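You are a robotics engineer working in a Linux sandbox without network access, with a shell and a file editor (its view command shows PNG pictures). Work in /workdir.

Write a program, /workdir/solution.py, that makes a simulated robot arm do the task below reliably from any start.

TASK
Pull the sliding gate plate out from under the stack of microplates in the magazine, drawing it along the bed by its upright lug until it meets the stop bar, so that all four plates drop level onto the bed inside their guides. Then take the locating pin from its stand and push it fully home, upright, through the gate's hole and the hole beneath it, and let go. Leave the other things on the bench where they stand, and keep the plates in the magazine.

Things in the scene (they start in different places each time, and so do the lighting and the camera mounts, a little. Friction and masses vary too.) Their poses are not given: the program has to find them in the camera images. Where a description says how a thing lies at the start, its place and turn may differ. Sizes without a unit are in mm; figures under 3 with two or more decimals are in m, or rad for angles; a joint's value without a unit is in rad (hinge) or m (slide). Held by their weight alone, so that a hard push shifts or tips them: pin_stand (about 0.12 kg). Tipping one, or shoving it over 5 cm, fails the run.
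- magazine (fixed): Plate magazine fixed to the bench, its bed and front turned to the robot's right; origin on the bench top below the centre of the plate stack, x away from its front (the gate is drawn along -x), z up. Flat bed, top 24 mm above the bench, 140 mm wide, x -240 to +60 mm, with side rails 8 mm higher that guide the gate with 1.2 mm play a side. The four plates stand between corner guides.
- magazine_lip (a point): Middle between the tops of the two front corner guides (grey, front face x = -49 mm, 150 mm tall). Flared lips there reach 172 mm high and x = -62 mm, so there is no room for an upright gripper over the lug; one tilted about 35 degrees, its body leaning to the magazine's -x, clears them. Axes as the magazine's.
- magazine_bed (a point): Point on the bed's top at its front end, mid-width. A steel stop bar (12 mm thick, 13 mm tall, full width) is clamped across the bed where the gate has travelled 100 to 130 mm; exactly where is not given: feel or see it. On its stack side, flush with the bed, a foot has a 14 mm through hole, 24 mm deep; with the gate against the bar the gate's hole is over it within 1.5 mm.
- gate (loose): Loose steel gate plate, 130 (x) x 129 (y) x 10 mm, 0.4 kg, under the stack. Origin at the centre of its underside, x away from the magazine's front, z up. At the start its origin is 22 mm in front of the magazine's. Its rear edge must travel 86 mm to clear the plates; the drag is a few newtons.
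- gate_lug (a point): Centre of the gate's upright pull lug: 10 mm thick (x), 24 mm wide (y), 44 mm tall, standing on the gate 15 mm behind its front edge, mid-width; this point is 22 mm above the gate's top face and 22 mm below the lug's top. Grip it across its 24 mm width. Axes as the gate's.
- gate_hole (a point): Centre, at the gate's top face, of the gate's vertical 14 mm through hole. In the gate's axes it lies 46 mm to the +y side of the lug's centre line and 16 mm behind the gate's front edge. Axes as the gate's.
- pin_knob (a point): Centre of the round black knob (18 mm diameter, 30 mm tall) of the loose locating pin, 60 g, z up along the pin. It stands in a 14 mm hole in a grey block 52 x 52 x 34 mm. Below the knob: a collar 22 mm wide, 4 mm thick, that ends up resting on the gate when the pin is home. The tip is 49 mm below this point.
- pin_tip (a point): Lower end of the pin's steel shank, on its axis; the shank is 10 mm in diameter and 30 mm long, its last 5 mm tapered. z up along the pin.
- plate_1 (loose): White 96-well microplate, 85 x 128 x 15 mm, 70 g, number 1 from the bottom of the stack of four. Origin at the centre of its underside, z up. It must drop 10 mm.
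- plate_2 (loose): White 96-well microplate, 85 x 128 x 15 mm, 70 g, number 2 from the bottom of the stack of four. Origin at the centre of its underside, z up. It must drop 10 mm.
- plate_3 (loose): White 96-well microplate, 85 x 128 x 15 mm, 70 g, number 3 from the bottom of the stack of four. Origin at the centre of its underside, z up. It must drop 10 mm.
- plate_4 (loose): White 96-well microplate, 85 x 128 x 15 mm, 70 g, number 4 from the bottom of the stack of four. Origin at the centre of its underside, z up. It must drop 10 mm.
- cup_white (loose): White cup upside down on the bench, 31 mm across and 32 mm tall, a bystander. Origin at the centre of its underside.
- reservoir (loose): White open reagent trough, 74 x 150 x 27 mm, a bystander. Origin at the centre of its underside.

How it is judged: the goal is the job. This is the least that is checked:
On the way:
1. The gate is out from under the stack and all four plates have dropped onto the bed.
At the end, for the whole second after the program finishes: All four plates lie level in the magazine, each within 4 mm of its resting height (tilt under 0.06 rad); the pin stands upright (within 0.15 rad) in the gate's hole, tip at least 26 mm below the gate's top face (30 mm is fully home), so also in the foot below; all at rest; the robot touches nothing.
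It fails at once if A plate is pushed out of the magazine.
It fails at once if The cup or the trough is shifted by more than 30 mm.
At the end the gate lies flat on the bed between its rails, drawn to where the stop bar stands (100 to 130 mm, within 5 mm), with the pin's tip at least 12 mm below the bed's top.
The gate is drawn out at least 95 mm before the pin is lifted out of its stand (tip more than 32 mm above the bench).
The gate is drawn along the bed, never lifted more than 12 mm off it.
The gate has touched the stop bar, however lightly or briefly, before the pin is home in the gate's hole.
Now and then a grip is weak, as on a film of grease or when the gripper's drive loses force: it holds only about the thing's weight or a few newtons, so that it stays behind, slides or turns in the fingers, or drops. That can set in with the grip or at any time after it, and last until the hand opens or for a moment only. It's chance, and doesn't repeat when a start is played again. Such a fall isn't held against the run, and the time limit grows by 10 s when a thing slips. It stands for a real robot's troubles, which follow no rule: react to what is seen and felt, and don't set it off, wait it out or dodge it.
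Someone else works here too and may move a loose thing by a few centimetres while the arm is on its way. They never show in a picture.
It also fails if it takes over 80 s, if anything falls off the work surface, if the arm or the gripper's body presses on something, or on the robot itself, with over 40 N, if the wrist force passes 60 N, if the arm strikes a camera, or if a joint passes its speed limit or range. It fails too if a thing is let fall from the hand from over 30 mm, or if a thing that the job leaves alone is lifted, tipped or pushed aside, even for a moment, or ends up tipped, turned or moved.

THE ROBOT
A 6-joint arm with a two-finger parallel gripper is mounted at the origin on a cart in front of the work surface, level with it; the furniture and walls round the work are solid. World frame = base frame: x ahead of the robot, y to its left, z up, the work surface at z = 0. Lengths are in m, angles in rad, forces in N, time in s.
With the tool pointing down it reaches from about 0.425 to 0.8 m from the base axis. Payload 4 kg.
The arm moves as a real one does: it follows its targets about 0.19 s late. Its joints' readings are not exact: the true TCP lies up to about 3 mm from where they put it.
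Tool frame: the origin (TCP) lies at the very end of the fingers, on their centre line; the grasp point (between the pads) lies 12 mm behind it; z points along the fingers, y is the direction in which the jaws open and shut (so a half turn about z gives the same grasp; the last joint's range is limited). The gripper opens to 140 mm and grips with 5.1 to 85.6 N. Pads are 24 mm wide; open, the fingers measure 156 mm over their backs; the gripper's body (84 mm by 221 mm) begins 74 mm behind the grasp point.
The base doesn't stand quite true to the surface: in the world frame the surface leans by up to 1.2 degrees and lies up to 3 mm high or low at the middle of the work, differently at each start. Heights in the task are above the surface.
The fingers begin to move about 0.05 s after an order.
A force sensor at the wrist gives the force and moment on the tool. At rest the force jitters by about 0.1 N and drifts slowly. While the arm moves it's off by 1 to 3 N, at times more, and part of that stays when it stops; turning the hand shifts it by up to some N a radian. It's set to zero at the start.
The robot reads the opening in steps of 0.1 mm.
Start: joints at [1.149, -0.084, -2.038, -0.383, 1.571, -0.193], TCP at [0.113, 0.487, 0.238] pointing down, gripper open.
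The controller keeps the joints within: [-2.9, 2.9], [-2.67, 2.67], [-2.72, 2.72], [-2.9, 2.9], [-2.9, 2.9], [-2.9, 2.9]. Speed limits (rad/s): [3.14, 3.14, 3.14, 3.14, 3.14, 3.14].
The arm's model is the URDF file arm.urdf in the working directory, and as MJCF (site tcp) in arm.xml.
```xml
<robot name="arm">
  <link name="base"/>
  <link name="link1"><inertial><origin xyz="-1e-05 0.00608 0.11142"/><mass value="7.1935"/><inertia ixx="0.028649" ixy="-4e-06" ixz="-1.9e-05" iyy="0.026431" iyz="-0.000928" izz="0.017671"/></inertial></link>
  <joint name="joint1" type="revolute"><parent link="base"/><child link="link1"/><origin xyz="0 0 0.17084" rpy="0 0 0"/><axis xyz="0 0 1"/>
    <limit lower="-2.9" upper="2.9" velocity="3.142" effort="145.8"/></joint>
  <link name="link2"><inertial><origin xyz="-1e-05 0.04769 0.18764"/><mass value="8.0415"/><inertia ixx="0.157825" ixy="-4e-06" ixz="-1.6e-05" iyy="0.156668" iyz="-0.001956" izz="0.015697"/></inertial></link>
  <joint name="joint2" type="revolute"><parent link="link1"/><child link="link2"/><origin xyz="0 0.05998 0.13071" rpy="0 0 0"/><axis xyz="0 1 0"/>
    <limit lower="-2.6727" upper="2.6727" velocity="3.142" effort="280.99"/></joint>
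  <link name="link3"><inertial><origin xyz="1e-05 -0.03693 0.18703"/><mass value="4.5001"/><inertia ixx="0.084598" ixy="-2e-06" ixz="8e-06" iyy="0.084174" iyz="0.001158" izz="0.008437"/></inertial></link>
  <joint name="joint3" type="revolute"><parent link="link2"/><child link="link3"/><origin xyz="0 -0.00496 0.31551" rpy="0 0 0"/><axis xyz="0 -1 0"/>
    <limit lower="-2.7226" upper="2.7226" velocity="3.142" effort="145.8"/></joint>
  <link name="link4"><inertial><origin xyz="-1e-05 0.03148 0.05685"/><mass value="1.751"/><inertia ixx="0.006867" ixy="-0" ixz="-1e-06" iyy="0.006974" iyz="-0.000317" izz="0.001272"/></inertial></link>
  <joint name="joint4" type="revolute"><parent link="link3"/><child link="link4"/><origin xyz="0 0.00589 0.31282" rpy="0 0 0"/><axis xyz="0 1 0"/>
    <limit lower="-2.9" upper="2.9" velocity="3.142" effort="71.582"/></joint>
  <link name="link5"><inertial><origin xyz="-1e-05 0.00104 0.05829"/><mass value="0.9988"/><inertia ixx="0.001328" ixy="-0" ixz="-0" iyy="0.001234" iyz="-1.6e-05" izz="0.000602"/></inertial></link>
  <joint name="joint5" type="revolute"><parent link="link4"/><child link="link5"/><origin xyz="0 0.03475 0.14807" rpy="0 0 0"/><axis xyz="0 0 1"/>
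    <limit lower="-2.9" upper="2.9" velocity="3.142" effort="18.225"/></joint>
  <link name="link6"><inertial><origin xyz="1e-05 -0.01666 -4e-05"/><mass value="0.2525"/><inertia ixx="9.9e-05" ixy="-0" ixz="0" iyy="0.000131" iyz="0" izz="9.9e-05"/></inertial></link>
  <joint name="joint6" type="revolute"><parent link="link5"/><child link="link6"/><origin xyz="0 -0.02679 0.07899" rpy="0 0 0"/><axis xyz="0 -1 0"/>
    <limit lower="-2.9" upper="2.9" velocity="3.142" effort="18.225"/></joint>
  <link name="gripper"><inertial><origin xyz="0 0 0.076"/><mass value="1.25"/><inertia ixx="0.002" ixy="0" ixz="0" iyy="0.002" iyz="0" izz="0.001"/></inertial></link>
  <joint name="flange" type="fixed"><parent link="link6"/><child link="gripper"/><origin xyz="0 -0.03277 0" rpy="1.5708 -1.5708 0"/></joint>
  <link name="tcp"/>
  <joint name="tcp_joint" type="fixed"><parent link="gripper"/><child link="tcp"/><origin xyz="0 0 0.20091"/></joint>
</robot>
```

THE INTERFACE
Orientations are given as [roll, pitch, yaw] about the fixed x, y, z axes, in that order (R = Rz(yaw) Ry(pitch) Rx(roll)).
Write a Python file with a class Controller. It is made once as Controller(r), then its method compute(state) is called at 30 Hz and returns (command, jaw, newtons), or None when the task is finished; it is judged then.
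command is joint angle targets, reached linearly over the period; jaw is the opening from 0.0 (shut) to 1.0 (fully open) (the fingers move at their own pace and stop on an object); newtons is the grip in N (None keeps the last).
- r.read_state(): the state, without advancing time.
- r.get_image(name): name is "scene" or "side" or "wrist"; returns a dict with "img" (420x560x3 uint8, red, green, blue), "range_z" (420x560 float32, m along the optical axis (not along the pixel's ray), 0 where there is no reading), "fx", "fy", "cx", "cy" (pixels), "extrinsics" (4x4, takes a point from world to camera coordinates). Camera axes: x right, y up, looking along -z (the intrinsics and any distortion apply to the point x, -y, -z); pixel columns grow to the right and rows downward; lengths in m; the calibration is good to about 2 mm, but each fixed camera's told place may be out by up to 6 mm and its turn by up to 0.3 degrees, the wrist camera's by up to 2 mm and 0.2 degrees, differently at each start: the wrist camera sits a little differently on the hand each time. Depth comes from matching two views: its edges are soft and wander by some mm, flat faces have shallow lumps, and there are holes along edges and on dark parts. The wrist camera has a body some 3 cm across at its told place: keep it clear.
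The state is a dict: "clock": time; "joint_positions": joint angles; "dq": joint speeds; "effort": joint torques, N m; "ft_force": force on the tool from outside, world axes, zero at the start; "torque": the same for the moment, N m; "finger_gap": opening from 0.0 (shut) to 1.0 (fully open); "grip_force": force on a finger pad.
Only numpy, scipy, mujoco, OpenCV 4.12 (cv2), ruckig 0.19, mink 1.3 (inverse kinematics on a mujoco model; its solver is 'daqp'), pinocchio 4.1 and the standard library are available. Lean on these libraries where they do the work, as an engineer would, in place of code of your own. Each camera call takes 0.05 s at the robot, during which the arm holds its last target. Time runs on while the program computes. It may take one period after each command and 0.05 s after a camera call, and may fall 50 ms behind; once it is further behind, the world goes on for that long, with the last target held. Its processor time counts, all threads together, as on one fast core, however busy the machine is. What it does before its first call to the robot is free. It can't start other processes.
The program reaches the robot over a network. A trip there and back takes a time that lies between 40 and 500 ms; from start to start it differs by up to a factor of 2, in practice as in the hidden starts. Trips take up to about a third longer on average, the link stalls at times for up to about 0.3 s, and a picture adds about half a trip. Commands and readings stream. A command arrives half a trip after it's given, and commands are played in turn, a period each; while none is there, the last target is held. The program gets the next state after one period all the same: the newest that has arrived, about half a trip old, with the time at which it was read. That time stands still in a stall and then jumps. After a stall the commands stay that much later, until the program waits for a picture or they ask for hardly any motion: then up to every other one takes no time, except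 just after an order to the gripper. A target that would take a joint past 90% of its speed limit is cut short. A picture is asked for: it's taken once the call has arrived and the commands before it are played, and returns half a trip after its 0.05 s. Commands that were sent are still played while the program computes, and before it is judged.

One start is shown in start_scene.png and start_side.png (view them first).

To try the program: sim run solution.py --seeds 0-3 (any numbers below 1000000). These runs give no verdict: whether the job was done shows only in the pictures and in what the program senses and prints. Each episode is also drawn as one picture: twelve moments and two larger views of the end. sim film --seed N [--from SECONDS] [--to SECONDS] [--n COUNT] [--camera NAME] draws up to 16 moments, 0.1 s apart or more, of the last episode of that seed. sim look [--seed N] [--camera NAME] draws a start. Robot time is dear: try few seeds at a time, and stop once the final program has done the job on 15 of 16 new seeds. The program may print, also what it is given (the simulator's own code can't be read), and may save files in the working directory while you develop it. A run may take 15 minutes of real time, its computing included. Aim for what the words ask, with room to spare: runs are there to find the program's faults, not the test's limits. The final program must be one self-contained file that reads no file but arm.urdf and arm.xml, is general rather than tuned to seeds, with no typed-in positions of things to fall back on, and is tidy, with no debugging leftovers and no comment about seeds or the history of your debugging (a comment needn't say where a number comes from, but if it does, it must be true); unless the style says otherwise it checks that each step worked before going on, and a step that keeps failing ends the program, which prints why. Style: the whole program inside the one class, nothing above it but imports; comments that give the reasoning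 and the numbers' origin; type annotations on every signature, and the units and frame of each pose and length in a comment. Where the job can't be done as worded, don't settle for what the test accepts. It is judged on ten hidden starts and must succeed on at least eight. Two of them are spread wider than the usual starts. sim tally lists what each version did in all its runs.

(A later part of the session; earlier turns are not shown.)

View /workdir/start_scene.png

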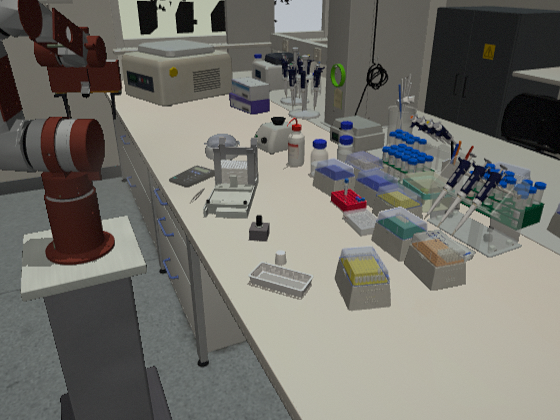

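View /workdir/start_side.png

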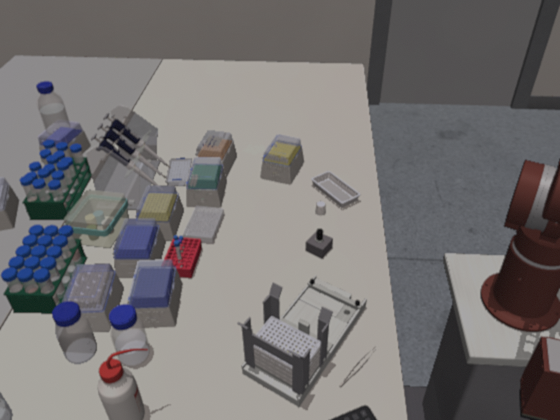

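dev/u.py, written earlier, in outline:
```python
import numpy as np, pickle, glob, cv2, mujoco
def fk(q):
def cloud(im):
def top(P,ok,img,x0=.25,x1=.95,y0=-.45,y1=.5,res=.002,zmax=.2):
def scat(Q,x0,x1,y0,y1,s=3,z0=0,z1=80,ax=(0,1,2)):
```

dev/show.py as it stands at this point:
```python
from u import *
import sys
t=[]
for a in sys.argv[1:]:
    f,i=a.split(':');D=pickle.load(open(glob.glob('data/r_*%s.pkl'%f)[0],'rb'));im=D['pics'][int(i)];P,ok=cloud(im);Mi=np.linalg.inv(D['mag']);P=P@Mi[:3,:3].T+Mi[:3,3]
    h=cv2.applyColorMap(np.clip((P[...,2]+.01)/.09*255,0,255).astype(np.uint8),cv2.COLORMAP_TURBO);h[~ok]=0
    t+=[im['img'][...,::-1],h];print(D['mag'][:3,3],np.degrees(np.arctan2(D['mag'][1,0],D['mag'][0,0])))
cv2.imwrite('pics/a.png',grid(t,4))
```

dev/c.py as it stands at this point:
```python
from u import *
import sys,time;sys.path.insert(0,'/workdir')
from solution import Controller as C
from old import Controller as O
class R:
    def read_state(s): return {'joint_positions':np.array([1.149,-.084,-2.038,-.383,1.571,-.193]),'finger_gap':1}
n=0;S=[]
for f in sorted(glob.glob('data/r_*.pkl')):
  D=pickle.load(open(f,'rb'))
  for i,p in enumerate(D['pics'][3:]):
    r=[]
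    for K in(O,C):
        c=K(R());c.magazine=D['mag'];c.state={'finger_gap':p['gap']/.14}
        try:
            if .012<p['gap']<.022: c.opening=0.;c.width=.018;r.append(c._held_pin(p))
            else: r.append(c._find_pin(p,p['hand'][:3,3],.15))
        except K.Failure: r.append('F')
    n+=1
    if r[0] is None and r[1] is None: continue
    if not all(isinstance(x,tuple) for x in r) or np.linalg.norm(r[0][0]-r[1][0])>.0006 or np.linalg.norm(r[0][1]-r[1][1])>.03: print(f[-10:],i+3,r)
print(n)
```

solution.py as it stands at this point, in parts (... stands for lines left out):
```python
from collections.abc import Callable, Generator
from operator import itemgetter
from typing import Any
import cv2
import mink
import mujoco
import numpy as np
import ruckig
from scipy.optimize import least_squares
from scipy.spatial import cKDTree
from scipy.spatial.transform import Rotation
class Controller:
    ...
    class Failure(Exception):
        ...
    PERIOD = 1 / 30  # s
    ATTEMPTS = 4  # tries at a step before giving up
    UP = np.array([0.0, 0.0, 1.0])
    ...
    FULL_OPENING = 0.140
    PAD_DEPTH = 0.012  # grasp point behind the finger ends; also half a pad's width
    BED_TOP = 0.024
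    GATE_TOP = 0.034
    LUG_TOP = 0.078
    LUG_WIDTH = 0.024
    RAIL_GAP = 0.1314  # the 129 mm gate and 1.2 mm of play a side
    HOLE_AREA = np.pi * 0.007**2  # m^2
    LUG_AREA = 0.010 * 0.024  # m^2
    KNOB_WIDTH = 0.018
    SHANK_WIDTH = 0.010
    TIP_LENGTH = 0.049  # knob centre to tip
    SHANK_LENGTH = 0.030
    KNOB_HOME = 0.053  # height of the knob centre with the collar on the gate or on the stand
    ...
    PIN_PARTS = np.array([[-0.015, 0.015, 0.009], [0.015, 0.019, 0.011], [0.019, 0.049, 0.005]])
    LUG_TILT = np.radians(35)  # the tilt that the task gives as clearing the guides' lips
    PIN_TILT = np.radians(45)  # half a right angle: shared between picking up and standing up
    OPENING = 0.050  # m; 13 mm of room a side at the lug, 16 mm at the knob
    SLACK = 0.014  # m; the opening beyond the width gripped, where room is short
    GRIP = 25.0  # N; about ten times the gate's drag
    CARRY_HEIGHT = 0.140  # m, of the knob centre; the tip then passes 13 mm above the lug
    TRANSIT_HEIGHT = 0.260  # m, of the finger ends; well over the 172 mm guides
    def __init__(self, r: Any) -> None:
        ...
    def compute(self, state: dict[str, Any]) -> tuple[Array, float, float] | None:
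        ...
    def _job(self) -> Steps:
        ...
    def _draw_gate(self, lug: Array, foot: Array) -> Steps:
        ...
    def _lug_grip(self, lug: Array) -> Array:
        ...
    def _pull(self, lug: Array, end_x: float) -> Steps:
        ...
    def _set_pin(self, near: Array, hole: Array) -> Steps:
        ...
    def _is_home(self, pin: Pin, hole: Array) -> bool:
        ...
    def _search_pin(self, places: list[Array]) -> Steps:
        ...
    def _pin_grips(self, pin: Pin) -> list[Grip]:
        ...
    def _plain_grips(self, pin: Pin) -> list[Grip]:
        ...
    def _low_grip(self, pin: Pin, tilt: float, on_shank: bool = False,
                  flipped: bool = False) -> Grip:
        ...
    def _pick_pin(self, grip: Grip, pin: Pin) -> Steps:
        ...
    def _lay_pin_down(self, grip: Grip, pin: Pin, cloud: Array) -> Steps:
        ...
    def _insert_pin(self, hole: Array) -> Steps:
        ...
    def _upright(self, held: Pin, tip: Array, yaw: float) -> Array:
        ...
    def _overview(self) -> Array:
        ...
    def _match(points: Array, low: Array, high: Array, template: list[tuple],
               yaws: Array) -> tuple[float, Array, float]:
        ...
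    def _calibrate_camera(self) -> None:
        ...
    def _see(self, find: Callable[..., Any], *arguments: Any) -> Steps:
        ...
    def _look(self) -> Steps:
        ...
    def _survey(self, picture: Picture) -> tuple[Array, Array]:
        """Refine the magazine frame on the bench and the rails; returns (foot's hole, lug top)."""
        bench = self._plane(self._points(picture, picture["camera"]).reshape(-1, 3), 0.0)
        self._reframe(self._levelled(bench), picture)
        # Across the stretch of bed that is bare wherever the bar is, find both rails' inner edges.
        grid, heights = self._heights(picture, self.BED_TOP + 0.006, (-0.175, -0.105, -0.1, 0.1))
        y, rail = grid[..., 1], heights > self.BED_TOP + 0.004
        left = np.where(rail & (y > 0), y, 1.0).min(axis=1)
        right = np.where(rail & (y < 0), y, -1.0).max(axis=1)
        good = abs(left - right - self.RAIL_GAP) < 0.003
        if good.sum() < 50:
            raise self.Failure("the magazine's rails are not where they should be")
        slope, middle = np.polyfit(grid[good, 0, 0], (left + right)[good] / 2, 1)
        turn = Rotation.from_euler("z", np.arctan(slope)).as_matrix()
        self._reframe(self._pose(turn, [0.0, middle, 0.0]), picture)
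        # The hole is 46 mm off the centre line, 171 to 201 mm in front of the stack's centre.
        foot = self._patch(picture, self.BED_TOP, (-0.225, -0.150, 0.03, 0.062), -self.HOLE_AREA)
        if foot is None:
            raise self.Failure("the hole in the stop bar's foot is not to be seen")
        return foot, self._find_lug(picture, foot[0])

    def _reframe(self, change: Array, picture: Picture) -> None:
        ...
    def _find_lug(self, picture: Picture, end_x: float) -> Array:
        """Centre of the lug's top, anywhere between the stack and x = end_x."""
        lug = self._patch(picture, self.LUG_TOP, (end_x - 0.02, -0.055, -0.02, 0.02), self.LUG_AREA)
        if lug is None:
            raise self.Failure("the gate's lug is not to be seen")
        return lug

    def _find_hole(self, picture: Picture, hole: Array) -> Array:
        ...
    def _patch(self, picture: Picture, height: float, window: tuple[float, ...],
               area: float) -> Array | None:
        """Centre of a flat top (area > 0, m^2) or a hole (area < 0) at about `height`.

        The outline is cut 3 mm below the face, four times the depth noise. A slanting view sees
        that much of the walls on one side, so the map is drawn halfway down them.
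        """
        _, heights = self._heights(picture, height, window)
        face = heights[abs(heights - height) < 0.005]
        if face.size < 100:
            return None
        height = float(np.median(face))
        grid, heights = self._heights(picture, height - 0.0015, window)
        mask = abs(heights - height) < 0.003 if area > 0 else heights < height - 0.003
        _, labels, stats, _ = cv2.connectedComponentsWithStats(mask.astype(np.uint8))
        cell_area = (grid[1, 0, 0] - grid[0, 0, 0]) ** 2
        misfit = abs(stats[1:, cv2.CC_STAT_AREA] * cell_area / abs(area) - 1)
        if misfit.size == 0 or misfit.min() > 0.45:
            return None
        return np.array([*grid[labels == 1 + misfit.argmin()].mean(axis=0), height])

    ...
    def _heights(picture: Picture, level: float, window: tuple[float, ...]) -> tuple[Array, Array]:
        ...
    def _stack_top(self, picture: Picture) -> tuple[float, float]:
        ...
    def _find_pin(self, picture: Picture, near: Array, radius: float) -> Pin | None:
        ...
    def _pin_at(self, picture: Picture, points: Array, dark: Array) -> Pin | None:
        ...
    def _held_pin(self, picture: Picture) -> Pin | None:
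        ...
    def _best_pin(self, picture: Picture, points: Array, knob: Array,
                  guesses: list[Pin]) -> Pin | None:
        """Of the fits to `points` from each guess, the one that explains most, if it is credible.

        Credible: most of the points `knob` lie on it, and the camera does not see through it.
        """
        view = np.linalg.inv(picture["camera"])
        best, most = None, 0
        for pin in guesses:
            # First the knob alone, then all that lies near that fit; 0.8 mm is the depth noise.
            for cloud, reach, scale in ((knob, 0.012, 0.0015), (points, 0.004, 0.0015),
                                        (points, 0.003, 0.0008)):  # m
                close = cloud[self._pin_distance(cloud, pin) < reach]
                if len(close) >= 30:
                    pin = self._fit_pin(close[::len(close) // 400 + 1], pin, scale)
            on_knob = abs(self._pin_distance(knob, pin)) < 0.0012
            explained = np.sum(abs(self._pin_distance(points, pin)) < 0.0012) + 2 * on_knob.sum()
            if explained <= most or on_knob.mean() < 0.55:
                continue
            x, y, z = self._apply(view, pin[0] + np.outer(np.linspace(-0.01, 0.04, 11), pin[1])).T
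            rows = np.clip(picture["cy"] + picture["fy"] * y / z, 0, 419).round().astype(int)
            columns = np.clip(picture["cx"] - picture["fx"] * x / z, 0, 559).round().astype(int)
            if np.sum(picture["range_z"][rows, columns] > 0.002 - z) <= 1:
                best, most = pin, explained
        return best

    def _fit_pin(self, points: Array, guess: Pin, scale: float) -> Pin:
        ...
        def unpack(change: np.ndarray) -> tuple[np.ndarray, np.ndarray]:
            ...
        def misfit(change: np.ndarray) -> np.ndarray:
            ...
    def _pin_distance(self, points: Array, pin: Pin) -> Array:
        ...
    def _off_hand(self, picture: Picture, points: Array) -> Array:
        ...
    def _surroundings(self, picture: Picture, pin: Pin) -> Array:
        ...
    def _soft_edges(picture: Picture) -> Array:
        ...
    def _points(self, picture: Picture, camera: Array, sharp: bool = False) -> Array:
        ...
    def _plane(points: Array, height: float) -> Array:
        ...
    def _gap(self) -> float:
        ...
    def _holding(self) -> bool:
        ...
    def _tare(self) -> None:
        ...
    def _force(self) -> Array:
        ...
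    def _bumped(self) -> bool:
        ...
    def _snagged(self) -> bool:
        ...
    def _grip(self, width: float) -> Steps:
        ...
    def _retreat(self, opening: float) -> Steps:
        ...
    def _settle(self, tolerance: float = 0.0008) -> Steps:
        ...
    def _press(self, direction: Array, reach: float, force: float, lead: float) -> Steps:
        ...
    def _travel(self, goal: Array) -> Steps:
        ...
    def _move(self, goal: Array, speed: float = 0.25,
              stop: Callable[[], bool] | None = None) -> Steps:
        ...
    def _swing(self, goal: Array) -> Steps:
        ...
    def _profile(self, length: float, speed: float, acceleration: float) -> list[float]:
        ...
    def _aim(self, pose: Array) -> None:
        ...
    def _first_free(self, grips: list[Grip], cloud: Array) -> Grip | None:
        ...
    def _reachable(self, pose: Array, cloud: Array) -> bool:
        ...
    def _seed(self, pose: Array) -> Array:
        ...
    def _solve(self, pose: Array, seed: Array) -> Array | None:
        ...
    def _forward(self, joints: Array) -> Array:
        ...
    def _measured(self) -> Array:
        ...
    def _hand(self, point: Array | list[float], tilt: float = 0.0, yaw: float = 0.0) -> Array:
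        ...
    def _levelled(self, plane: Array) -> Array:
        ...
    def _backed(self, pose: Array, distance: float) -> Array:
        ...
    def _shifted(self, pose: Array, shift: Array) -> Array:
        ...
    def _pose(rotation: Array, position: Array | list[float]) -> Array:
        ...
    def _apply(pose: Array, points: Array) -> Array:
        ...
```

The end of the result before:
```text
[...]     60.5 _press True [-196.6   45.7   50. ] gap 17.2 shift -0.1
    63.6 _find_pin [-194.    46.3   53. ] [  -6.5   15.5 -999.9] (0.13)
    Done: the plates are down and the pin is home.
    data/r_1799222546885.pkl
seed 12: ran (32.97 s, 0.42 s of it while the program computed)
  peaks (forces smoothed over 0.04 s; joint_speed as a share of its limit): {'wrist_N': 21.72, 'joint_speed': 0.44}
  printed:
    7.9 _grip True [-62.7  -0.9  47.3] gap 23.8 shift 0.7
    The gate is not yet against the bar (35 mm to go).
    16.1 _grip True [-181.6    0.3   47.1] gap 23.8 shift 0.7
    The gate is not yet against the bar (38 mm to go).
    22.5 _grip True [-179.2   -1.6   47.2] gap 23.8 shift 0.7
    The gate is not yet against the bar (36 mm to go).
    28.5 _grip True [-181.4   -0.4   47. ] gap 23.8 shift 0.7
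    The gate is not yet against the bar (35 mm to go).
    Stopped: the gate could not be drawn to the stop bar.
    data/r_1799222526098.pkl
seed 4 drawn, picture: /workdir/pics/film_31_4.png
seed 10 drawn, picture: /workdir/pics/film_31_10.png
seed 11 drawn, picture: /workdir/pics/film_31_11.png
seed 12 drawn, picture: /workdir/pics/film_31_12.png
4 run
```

```bash
cd /workdir; cat > dev/lg.py <<'E'
from u import *
import sys
D=pickle.load(open(glob.glob('data/r_*%s.pkl'%sys.argv[1])[0],'rb'));L=D['log'];a,b,n=map(float,sys.argv[2:5]);l=L[(L[:,0]>a)&(L[:,0]<b)][::int(n)]
print(np.c_[l[:,0],l[:,1:4]*1e3,(l[:,4:7]-l[:,1:4])*1e3,l[:,7:10],l[:,10]*1e3,l[:,11],l[:,15]*100].round(1))
E
python3 dev/lg.py 526098 7.3 11.5 3;python3 dev/lg.py 526098 15.3 18 3; python3 dev/show.py 526098:0 526098:1 526098:2 526098:3
```

View /workdir/pics/a.png

View /workdir/pics/film_31_12.png

```text
[[   7.3  -62.7   -0.9   47.    -1.2    0.2    1.6   -0.3    0.1   -0.    50.     0.  -219.6]
 [   7.4  -62.7   -0.9   47.    -0.5    0.     0.7   -0.3    0.     0.2   50.     0.  -219.3]
 [   7.5  -62.7   -0.9   47.    -0.2   -0.1    0.4   -0.1    0.1    0.2   50.     0.  -219.2]
 [   7.6  -62.7   -0.9   47.    -0.1   -0.1    0.3   -0.2    0.2    0.2   41.     0.  -219.1]
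 [   7.7  -62.7   -0.9   47.    -0.    -0.     0.2   -0.6    1.5    0.2   23.8   25.1 -219.1]
 [   7.8  -62.7   -0.9   47.    -0.    -0.1    0.2   -1.5    1.4    1.2   23.8   25.  -219.1]
 [   7.9  -63.1   -0.9   47.     0.4   -0.1    0.3   -2.     1.4    1.9   23.8   25.  -219.1]
 [   8.   -67.1   -0.9   47.     4.4   -0.1    0.3   -1.8    1.3    2.    23.8   25.  -219.1]
 [   8.1  -72.1   -0.9   47.     9.4   -0.1    0.3   -1.6    1.5    1.8   23.8   25.  -219.1]
 [   8.2  -77.1   -0.9   47.    13.4    0.2    0.2    3.1   -0.2    0.8   23.8   25.  -219.4]
 [   8.3  -82.1   -0.9   47.    15.2    0.5    0.2    2.6    0.     0.7   23.8   25.  -220.3]
 [   8.4  -87.1   -0.9   47.    15.9    0.4    0.2    2.7    0.4    2.    23.8   25.  -221.3]
 [   8.5  -92.1   -0.9   47.    14.9    0.1    0.2    2.8    0.3    1.1   23.8   25.  -222.7]
 [   8.6  -97.1   -0.9   47.    14.7   -0.1    0.2    3.1    0.4    1.3   23.8   25.  -223.9]
 [   8.7 -102.1   -0.9   47.    14.6   -0.2    0.2    3.6    0.1    0.8   23.8   25.  -225.1]
 [   8.8 -107.1   -0.9   47.    14.5   -0.2    0.2    3.     0.6    0.4   23.8   25.  -226.3]
 [   8.9 -112.1   -0.9   47.    14.9   -0.2    0.1    2.1   -0.     0.8   23.8   25.  -227.3]
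 [   9.  -117.1   -0.9   47.    14.5   -0.1    0.1    3.3   -0.3    1.2   23.8   25.  -228.6]
 [   9.1 -122.1   -0.9   47.    14.9   -0.1    0.1    2.7   -0.7   -0.4   23.8   25.  -229.6]
 [   9.2 -127.1   -0.9   47.    14.5   -0.1    0.1    2.6    0.3    0.4   23.8   25.  -230.8]
 [   9.3 -132.1   -0.9   47.    14.5   -0.2    0.1    2.5    0.7    0.8   23.8   25.  -231.9]
 [   9.4 -137.1   -0.9   47.    14.8   -0.3    0.1    1.3    0.9    0.8   23.8   25.  -232.9]
 [   9.5 -142.1   -0.9   47.    14.4   -0.2    0.1    1.7   -0.     0.8   23.8   25.  -234.1]
 [   9.6 -147.1   -0.9   47.    14.8   -0.2    0.     1.9   -0.2    1.6   23.8   25.  -235.1]
 [   9.7 -152.1   -0.9   47.    14.9   -0.1    0.     1.7   -0.3    1.    23.8   25.  -236.1]
 [   9.8 -157.1   -0.9   47.    14.9   -0.1   -0.     2.1    0.4    0.9   23.8   25.  -237.1]
 [   9.9 -162.1   -0.9   47.    14.9   -0.1   -0.     1.5    0.6    1.1   23.8   25.  -238.1]
 [  10.  -167.1   -0.9   47.    14.9   -0.1   -0.     0.9   -0.2    1.2   23.8   25.  -239.1]
 [  10.1 -172.1   -0.9   47.    14.4   -0.1   -0.     1.     0.1    0.5   23.8   25.  -240.2]
 [  10.2 -177.1   -0.9   47.    14.4   -0.1    0.     1.2   -0.6    0.    23.8   25.  -241.2]
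 [  10.3 -182.1   -0.9   47.    14.8   -0.1   -0.     1.5   -0.6    0.1   23.8   25.  -242. ]
 [  10.4 -187.1   -0.9   47.    14.5   -0.1   -0.     1.3    0.2    0.5   23.8   25.  -243. ]
 [  10.5 -192.1   -0.9   47.    14.5   -0.    -0.1    1.     0.5    0.7   23.8   25.  -243.9]
 [  10.6 -197.1   -0.9   47.    14.9   -0.1   -0.     0.5    0.4   -0.1   23.8   25.  -244.7]
 [  10.7 -183.2    0.7   48.3    0.     0.     0.    19.5   -5.3   -9.3   23.8   25.  -245.5]
 [  10.8 -183.2    0.7   48.3   -3.3   -0.     1.    20.3   -4.4   -5.3   23.8   25.  -246.2]
 [  10.9 -183.2    0.7   48.3  -10.5   -1.6   -1.7   -3.    -1.3   -2.8   32.8    0.  -246.6]
 [  11.  -183.2    0.7   48.3   -4.9   -0.2   -0.4    1.8    0.3    0.4   46.2    0.  -246.2]
 [  11.1 -184.     0.7   49.4   -1.6   -0.2   -1.4   -0.    -0.2    0.5   49.5    0.  -245.8]
 [  11.2 -189.1    0.6   56.6    4.9    0.    -8.4   -0.4    0.1    0.2   50.     0.  -245.6]
 [  11.3 -198.7    0.5   69.9   14.7    0.2  -21.5   -0.1    0.4   -0.8   50.     0.  -245.6]
 [  11.4 -208.5    0.4   83.6   22.9    0.8  -32.8    0.6    0.4   -0.2   50.     0.  -246.3]]
[[  15.3 -181.6    0.5   47.    -9.    -0.    12.4    0.4   -0.3   -0.4   50.     0.  -247.8]
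 [  15.4 -181.5    0.5   46.9   -5.6   -0.1    7.6    0.8    1.    -0.4   50.     0.  -246.8]
 [  15.5 -181.5    0.5   46.9   -2.4    0.2    2.5    0.2    0.1   -0.3   50.     0.  -245.7]
 [  15.6 -181.5    0.5   46.9   -1.1    0.3    0.8    0.4    0.4    0.1   50.     0.  -245.4]
 [  15.7 -181.5    0.5   46.9   -0.3   -0.     0.4   -0.1    0.3    0.2   50.     0.  -245.1]
 [  15.8 -181.5    0.5   46.9   -0.1   -0.2    0.4   -0.1    0.5    0.    50.     0.  -245.1]
 [  15.9 -181.5    0.5   46.9   -0.1   -0.2    0.3   -0.2    0.6    0.1   36.2    0.  -245.1]
 [  16.  -181.5    0.5   46.9   -0.1   -0.2    0.3   -0.5    1.     0.2   23.8   25.  -245. ]
 [  16.1 -181.5    0.5   46.9   -0.1   -0.2    0.2   -1.2    1.1    1.4   23.8   25.  -245. ]
 [  16.2 -182.9    0.5   46.9    1.3   -0.2    0.3   -1.3    1.3    1.8   23.8   25.  -245. ]
 [  16.3 -187.6    0.5   46.9    6.    -0.2    0.2   -1.2    0.9    1.9   23.8   25.  -245. ]
 [  16.4 -192.6    0.5   46.9   11.    -0.2    0.3    1.1   -0.2   -0.    23.8   25.  -245. ]
 [  16.5 -197.6    0.5   46.9   14.6    0.     0.1    4.3   -1.3   -1.3   23.8   25.  -245.3]
 [  16.6 -202.6    0.5   46.9   14.9    0.2   -0.2    4.5   -1.6   -1.7   23.7   25.  -246.1]
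 [  16.7 -207.6    0.5   46.9   15.     0.2   -0.2    3.7   -2.2   -1.8   23.4   25.  -246.9]
 [  16.8 -210.8    0.5   46.9   13.4    0.2   -0.1    3.3   -0.1   -1.    22.5   25.  -247.8]
 [  16.9 -211.     0.5   46.9    8.3    0.3   -0.4    0.8    1.3    0.9    8.2    0.  -248.6]
 [  17.  -211.     0.5   46.9    3.4   -0.4    0.1   -0.1    0.3    0.3    0.9    0.  -249.2]
 [  17.1 -211.     0.5   46.9    1.    -0.4    0.1   -0.2    0.4   -0.2   16.2    0.  -249.6]
 [  17.2 -211.     0.5   46.9    0.3   -0.2    0.     0.     0.3   -0.2   37.6    0.  -249.7]
 [  17.3 -211.     0.5   46.9    0.2   -0.1   -0.1    0.     0.5   -0.3   48.2    0.  -249.8]
 [  17.4 -212.8    0.5   49.5    1.9   -0.    -2.6   -0.1    0.5   -0.2   49.7    0.  -249.8]
 [  17.5 -219.6    0.5   59.2    8.7    0.1  -12.4    0.2    0.3    0.    50.     0.  -249.8]
 [  17.6 -229.8    0.5   73.7   18.     0.5  -26.2    0.4    0.4   -0.8   50.     0.  -250.1]
 [  17.7 -238.8    0.5   86.6   23.7    0.9  -35.1   -0.9    0.1   -0.9   50.     0.  -251. ]
 [  17.8 -242.8    0.5   92.4   20.4    0.6  -30.2   -2.    -0.7   -1.5   50.     0.  -252.8]
 [  17.9 -243.3    0.5   93.    13.8   -0.2  -19.9   -0.3    0.3    0.9   50.     0.  -254.2]]
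[ 0.6035  0.217  -0.0008] 59.4624060003585
[ 0.6035  0.217  -0.0008] 59.4624060003585
[ 0.6035  0.217  -0.0008] 59.4624060003585
[ 0.6035  0.217  -0.0008] 59.4624060003585
```

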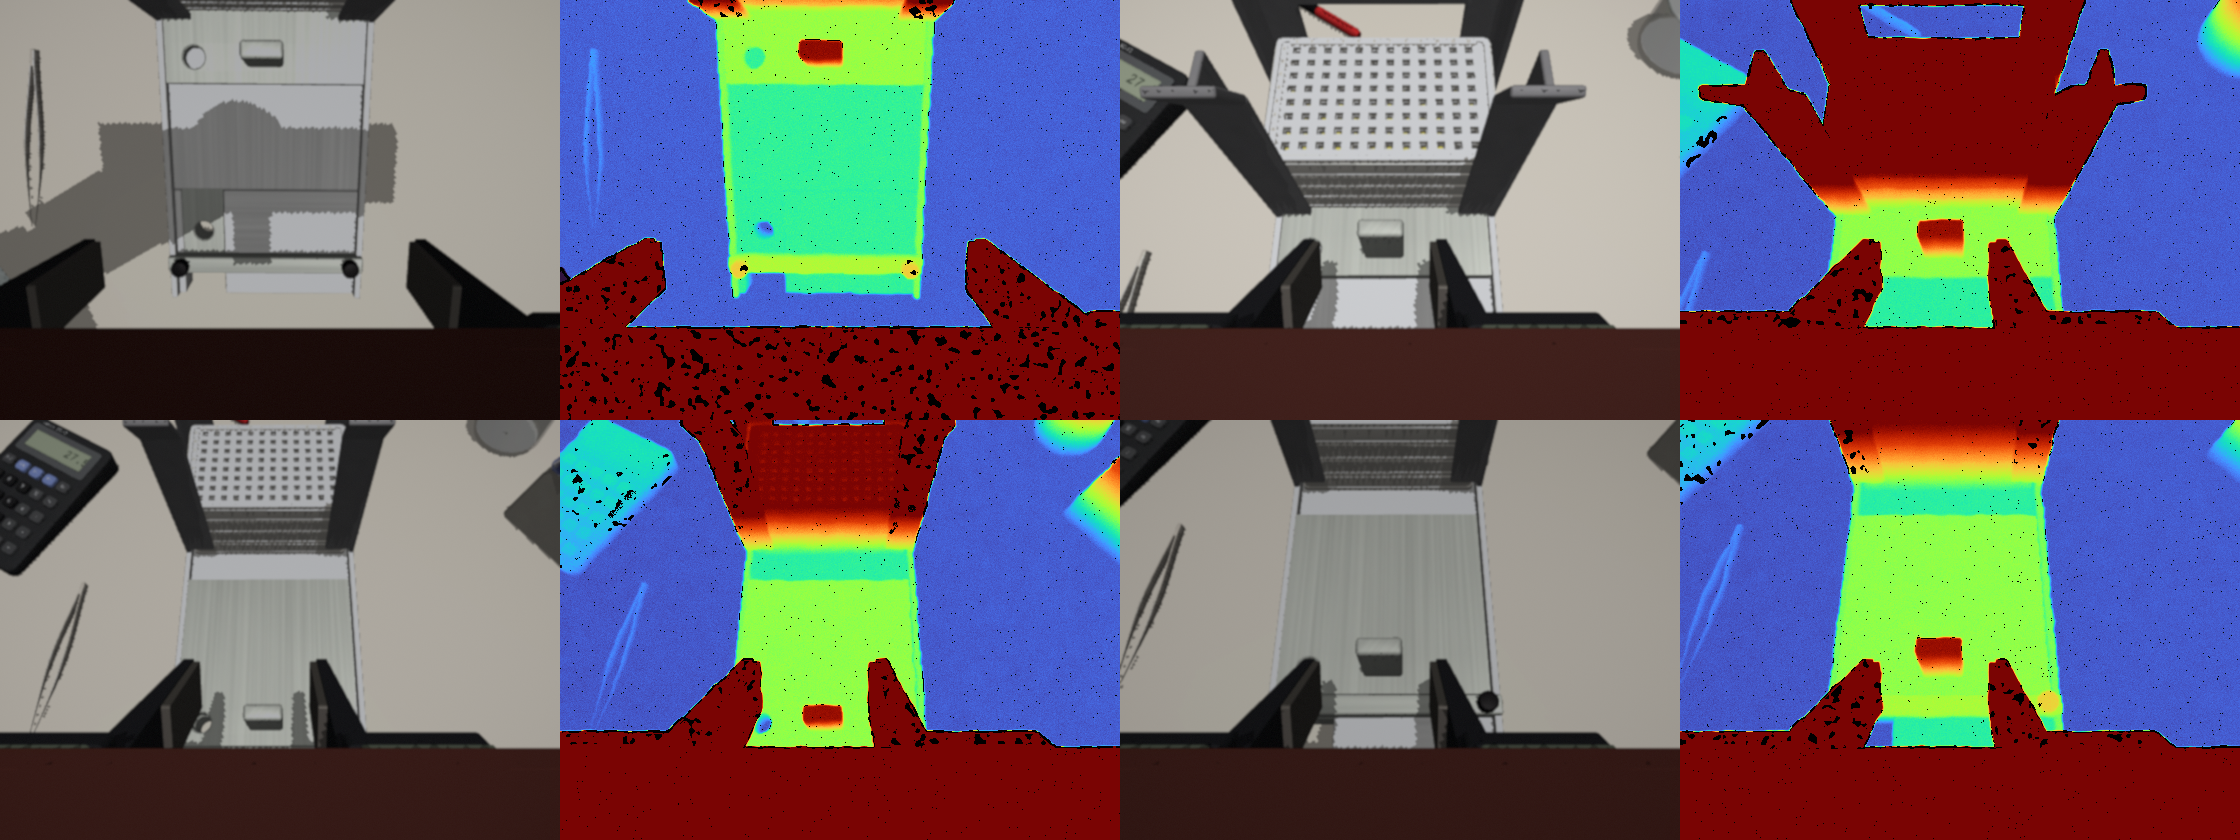

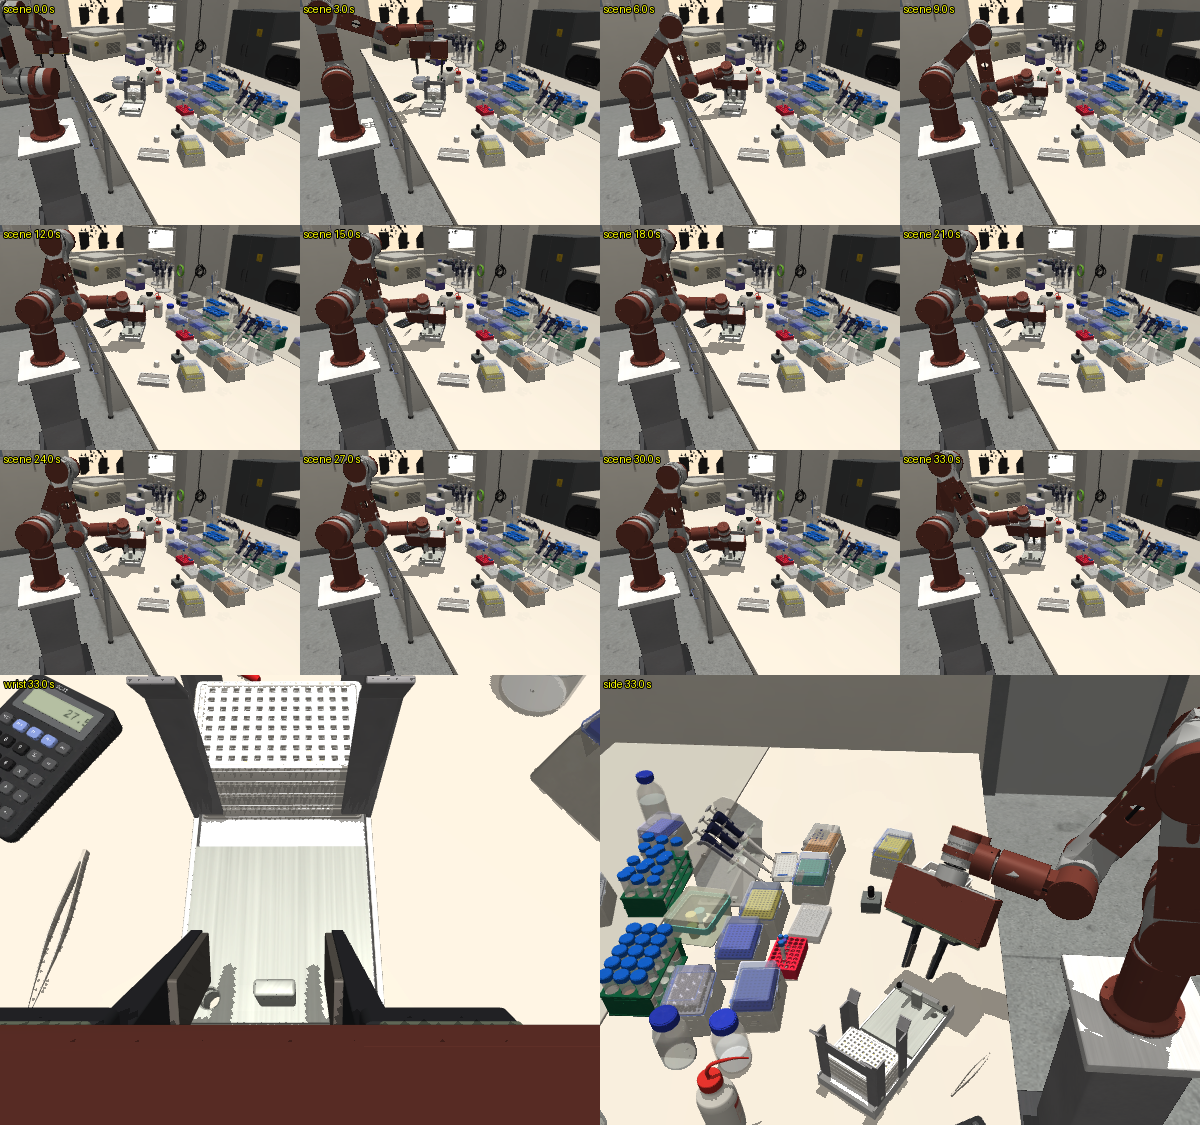

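```bash
cd /workdir; python3 - <<'E'
s=open('solution.py').read()
def rep(a,b):
    global s
    assert s.count(a)==1,(s.count(a),a); s=s.replace(a,b)
rep('''        if misfit.size == 0 or misfit.min() > 0.45:
''','''        # What reaches the window's rim is a piece of something bigger, such as the bed's slot.
        rim = np.concatenate([labels[0], labels[-1], labels[:, 0], labels[:, -1]])
        misfit[rim[rim > 0] - 1] = np.inf
        if misfit.size == 0 or misfit.min() > 0.45:
''')
rep("(-0.225, -0.150, 0.03, 0.062)","(-0.230, -0.145, 0.03, 0.062)")
rep("(end_x - 0.02, -0.055, -0.02, 0.02), self.LUG_AREA)","(end_x - 0.02, -0.05, -0.02, 0.02), self.LUG_AREA)")
open('solution.py','w').write(s)
s=s.replace("        if misfit.size == 0 or misfit.min() > 0.45:","        self.LOG.append((round(area*1e6),misfit.min() if misfit.size else 9))\n        if misfit.size == 0 or misfit.min() > 0.45:").replace("    PERIOD =","    LOG=[]\n    PERIOD =")
s=s.replace("best, most = pin, explained","best, most = pin, explained; self.q=(on_knob.mean(),np.mean(self._pin_distance(knob,pin)>.002))")
open('dev/old.py','w').write(s)
E
cat > dev/c.py <<'E'
from u import *
from old import Controller as C
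class R:
    def read_state(s): return {'joint_positions':np.array([1.149,-.084,-2.038,-.383,1.571,-.193]),'finger_gap':1}
Q=[];H=[]
for f in sorted(glob.glob('data/r_*.pkl')):
  D=pickle.load(open(f,'rb'));c=C(R());c.magazine=D['mag'];C.LOG.clear()
  try: foot,lug=c._survey(dict(D['pics'][0]))
  except C.Failure as e: print(f,e);continue
  c.magazine=D['mag']
  for p in D['pics'][1:3]: c._find_lug(p,foot[0])
  print(f[-10:],foot,np.round([l[1] for l in C.LOG],2))
  for i,p in enumerate(D['pics']):
    c.state={'finger_gap':p['gap']/.14}
    if .012<p['gap']<.022:
        c.opening=0.;c.width=.018;r=c._held_pin(p)
        if r:H.append(c.q[0])
    else:
        r=c._find_pin(p,p['hand'][:3,3],.3)
        if r: Q.append((*c.q,*r[0],r[1][2],p['hand'][2,3],i))
Q=np.array(Q);print(Q[np.argsort(Q[:,0])][:25],len(Q),np.sort(H)[:5])
E
OMP_NUM_THREADS=1 OPENBLAS_NUM_THREADS=1 python3 dev/c.py
```

```text
846902.pkl [-0.1771  0.0456  0.0236] [0.09 0.11 0.11 0.2 ]
847509.pkl [-0.1904  0.0456  0.0237] [0.26 0.17 0.09 0.21]
848704.pkl [-0.1854  0.0458  0.0236] [0.02 0.14 0.08 0.18]
849160.pkl [-0.1972  0.0442  0.0237] [0.19 0.16 0.08 0.15]
data/r_1799221881765.pkl the hole in the stop bar's foot is not to be seen
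913293.pkl [-0.1752  0.0457  0.0236] [0.01 0.15 0.14 0.19]
913855.pkl [-0.1768  0.0461  0.0236] [0.1  0.15 0.11 0.14]
915536.pkl [-0.1904  0.0452  0.0237] [0.05 0.14 0.09 0.19]
079316.pkl [-0.1796  0.0459  0.0237] [0.11 0.15 0.11 0.2 ]
125192.pkl [-0.1905  0.0453  0.0237] [0.06 0.16 0.08 0.15]
155508.pkl [-0.1953  0.0457  0.0236] [0.03 0.14 0.13 0.13]
290423.pkl [-0.1706  0.0455  0.0235] [0.03 0.19 0.08 0.16]
306248.pkl [-0.1796  0.0459  0.0237] [0.11 0.15 0.11 0.13]
314829.pkl [-0.1754  0.0455  0.0237] [0.04 0.15 0.17 0.21]
315327.pkl [-0.1829  0.0459  0.0238] [0.02 0.13 0.08 0.15]
526098.pkl [-0.1862  0.0457  0.0236] [0.06 0.17 0.14 0.19]
535737.pkl [-0.1887  0.0451  0.0237] [0.   0.09 0.12 0.14]
546885.pkl [-0.1984  0.0456  0.0237] [0.   0.1  0.11 0.14]
546943.pkl [-0.1796  0.0459  0.0237] [0.11 0.15 0.15 0.14]
[[ 0.5523  0.2259 -0.0456  0.0531  0.0966 -0.9629  0.131   0.    ]
 [ 0.5527  0.0479 -0.0039  0.2087  0.0065  0.006   0.1396  4.    ]
 [ 0.5583  0.2226 -0.0432  0.0537  0.0932 -0.969   0.1394  0.    ]
 [ 0.559   0.2544 -0.0392 -0.0549  0.0987 -0.7849  0.0874  1.    ]
 [ 0.5604  0.2062 -0.0399  0.054   0.1001 -0.9397  0.0873  1.    ]
 [ 0.5634  0.3622 -0.0272  0.0538  0.0819 -0.0084  0.0873  1.    ]
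 [ 0.5695  0.3524 -0.0301  0.0533  0.0823  0.0037  0.0893  1.    ]
 [ 0.5722  0.2177 -0.0423  0.052   0.0768 -0.9415  0.1252  0.    ]
 [ 0.5729  0.0931 -0.0475  0.0548  0.0994 -0.9614  0.1396  2.    ]
 [ 0.5745  0.2633 -0.0435  0.0541  0.0968 -0.9635  0.0893  1.    ]
 [ 0.5827  0.2466  0.0538  0.1825 -0.0015 -0.986   0.1397  2.    ]
 [ 0.5838  0.037   0.0031  0.2035  0.0064  0.119   0.0884  5.    ]
 [ 0.5862  0.3461 -0.03    0.0535  0.0823 -0.0085  0.0873  1.    ]
 [ 0.5878  0.246  -0.0379  0.0542  0.0761 -0.8987  0.0884  3.    ]
 [ 0.5882  0.1711 -0.2047 -0.0526  0.0337 -0.3866  0.1334  0.    ]
 [ 0.5882  0.1711 -0.2047 -0.0526  0.0337 -0.3866  0.1334  0.    ]
 [ 0.5882  0.1711 -0.2047 -0.0526  0.0337 -0.3866  0.1334  0.    ]
 [ 0.5912  0.2655 -0.0419 -0.0539  0.0861 -0.5922  0.1395  2.    ]
 [ 0.5924  0.3411 -0.03    0.0536  0.0821 -0.0044  0.0873  1.    ]
 [ 0.5928  0.2335 -0.2113  0.0535  0.0338 -0.4036  0.134   0.    ]
 [ 0.6072  0.3173 -0.0303  0.0535  0.0758  0.0032  0.1396  2.    ]
 [ 0.6098  0.1481  0.0362  0.1841  0.0089  0.1529  0.0893  1.    ]
 [ 0.6167  0.2612 -0.0438 -0.0557  0.0856 -0.8451  0.1276  0.    ]
 [ 0.6167  0.2413 -0.0446 -0.0545  0.0957 -0.9528  0.1394  2.    ]
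 [ 0.6201  0.3032 -0.0303  0.0535  0.0764 -0.0092  0.1396  2.    ]] 145 [0.9563 0.9588 0.9591 0.9603 0.9603]
```

```bash
cd /workdir; sed -i 's/\[:25\]/[25:95]/' dev/c.py; OMP_NUM_THREADS=1 OPENBLAS_NUM_THREADS=1 python3 dev/c.py | tail -70
```

```text
[[ 0.6265  0.2714 -0.0355  0.0549  0.077  -0.0506  0.1394  2.    ]
 [ 0.6325  0.2703 -0.027   0.0542  0.0768 -0.0043  0.1396  2.    ]
 [ 0.6346  0.2727 -0.0301  0.0537  0.0766 -0.005   0.1396  2.    ]
 [ 0.6379  0.2094 -0.0355  0.0529  0.0561 -0.9924  0.1281  0.    ]
 [ 0.6431  0.145   0.0972  0.131   0.0096  0.103   0.0878  1.    ]
 [ 0.6501  0.2545 -0.0367 -0.0558  0.1007 -0.0012  0.1347  0.    ]
 [ 0.6534  0.224  -0.0349 -0.0573  0.0987 -0.0188  0.1395  2.    ]
 [ 0.6579  0.1984 -0.0444  0.0549  0.0933 -0.8989  0.1241  0.    ]
 [ 0.6579  0.2387 -0.0418 -0.0554  0.0932 -0.7685  0.1284  0.    ]
 [ 0.6686  0.2171 -0.0315  0.0547  0.0781  0.0252  0.0885  7.    ]
 [ 0.6732  0.1494 -0.2329  0.0703  0.0135 -0.6201  0.0962  5.    ]
 [ 0.6776  0.2336 -0.0327 -0.0565  0.0982  0.0089  0.1395  2.    ]
 [ 0.678   0.0288  0.0604  0.17    0.0113 -0.0306  0.1396  8.    ]
 [ 0.6821  0.1936 -0.0404 -0.0576  0.1007  0.001   0.1395  2.    ]
 [ 0.6822  0.2311  0.0628 -0.0553  0.0878 -0.0069  0.1395  2.    ]
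 [ 0.6847  0.0728 -0.194   0.0019  0.0633 -0.9918  0.1283  6.    ]
 [ 0.6872  0.0667  0.0593  0.1706  0.011  -0.0331  0.1396  6.    ]
 [ 0.6898  0.1836 -0.0383  0.0535  0.0683 -0.9897  0.1356  0.    ]
 [ 0.6946  0.1886 -0.0378  0.0533  0.0602 -0.9925  0.138   0.    ]
 [ 0.6981  0.0836  0.0581  0.1716  0.0105 -0.0881  0.1395  2.    ]
 [ 0.703   0.2252 -0.0386  0.0568  0.1009 -0.0094  0.1256  0.    ]
 [ 0.717   0.211  -0.0331  0.056   0.0916  0.0096  0.1389  0.    ]
 [ 0.7173  0.1869 -0.036  -0.057   0.0999 -0.0384  0.1396  2.    ]
 [ 0.7277  0.164  -0.0303 -0.0567  0.0989 -0.0464  0.1396  4.    ]
 [ 0.8102  0.085  -0.2146 -0.0608  0.0316 -0.9879  0.1334  0.    ]
 [ 0.8659  0.0183 -0.2531 -0.0304  0.0091  0.0673  0.2595  8.    ]
 [ 0.8825  0.006  -0.2738  0.0528  0.0095  0.0566  0.2599  9.    ]
 [ 0.8976  0.     -0.1768  0.1834  0.0094  0.055   0.2596  8.    ]
 [ 0.8995  0.0032 -0.3272  0.1176  0.0094  0.0705  0.14   10.    ]
 [ 0.9008  0.     -0.2863  0.1296  0.0096  0.0675  0.2594  8.    ]
 [ 0.902   0.     -0.2744  0.0529  0.0095  0.0622  0.2596  8.    ]
 [ 0.9023  0.0176 -0.2863  0.1296  0.0095  0.0566  0.1304  7.    ]
 [ 0.905   0.0083 -0.3281  0.1174  0.0098  0.0675  0.2595 11.    ]
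 [ 0.9211  0.     -0.3607 -0.0626  0.0524 -0.9993  0.14    3.    ]
 [ 0.926   0.0021 -0.177   0.1828  0.0094  0.071   0.1105  7.    ]
 [ 0.926   0.     -0.4759  0.0514  0.0522 -0.9996  0.1401  3.    ]
 [ 0.9263  0.0067 -0.192   0.0464  0.0528 -0.9997  0.1306 14.    ]
 [ 0.9318  0.0019 -0.3674 -0.1934  0.0528 -0.9996  0.1304  3.    ]
 [ 0.9332  0.0042 -0.1864  0.0473  0.0529 -0.9999  0.1295  8.    ]
 [ 0.9346  0.     -0.1977  0.0466  0.0527 -0.9993  0.1295  8.    ]
 [ 0.9347  0.0014 -0.2852 -0.004   0.0095  0.0644  0.13    6.    ]
 [ 0.9347  0.     -0.1815  0.0453  0.0532 -0.999   0.1398 12.    ]
 [ 0.935   0.0035 -0.3945 -0.2541  0.0527 -0.9999  0.1304  3.    ]
 [ 0.9351  0.0022 -0.1774  0.0467  0.0526 -0.9994  0.1295  8.    ]
 [ 0.9354  0.     -0.1926  0.0475  0.0528 -0.9998  0.1294  8.    ]
 [ 0.9364  0.     -0.197   0.0461  0.053  -0.9999  0.1305 16.    ]
 [ 0.9368  0.     -0.3677 -0.057   0.0522 -0.9999  0.1305  3.    ]
 [ 0.9369  0.     -0.5164  0.058   0.0517 -0.9979  0.1303  3.    ]
 [ 0.937   0.0025 -0.4985  0.0508  0.0099  0.0628  0.13    6.    ]
 [ 0.9373  0.     -0.3921 -0.2544  0.0526 -1.      0.1304  3.    ]
 [ 0.9375  0.     -0.1687  0.0475  0.0528 -0.9996  0.1402 12.    ]
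 [ 0.9381  0.0019 -0.451   0.024   0.0525 -0.9996  0.1304  3.    ]
 [ 0.9382  0.0019 -0.3451 -0.1743  0.0527 -0.9997  0.1305  5.    ]
 [ 0.9383  0.0022 -0.1736  0.0454  0.0527 -0.9999  0.1397 16.    ]
 [ 0.9384  0.     -0.1735  0.0456  0.0528 -1.      0.1396 18.    ]
 [ 0.9396  0.     -0.3605 -0.0623  0.0523 -0.9998  0.1305  3.    ]
 [ 0.9398  0.0019 -0.3945 -0.2541  0.0527 -0.9996  0.1399  3.    ]
 [ 0.94    0.0016 -0.3645  0.0526  0.0091  0.0593  0.14    7.    ]
 [ 0.9402  0.0021 -0.3605 -0.0618  0.0523 -0.9994  0.1396  6.    ]
 [ 0.9414  0.0029 -0.2804 -0.0703  0.0093  0.0734  0.1305  9.    ]
 [ 0.9418  0.     -0.2854 -0.0038  0.0093  0.0682  0.1106  7.    ]
 [ 0.9424  0.     -0.2682  0.0553  0.0094  0.0656  0.1399  7.    ]
 [ 0.9451  0.0014 -0.3601  0.0002  0.0092  0.066   0.1095  9.    ]
 [ 0.9451  0.004  -0.2374  0.0503  0.0094  0.0642  0.1304  7.    ]
 [ 0.9453  0.0021 -0.3003 -0.132   0.0523 -0.9996  0.1304  3.    ]
 [ 0.9454  0.0033 -0.2798 -0.0702  0.0095  0.0589  0.1286  8.    ]
 [ 0.9454  0.0013 -0.2667  0.0078  0.0092  0.065   0.1305  7.    ]
 [ 0.9455  0.     -0.194   0.0463  0.053  -0.9999  0.1097 14.    ]
 [ 0.9457  0.0012 -0.498   0.0506  0.0098  0.0722  0.14    7.    ]
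 [ 0.9458  0.0015 -0.2527 -0.0311  0.0094  0.0634  0.1303  7.    ]] 145 [0.9563 0.9588 0.9591 0.9603 0.9603]
```

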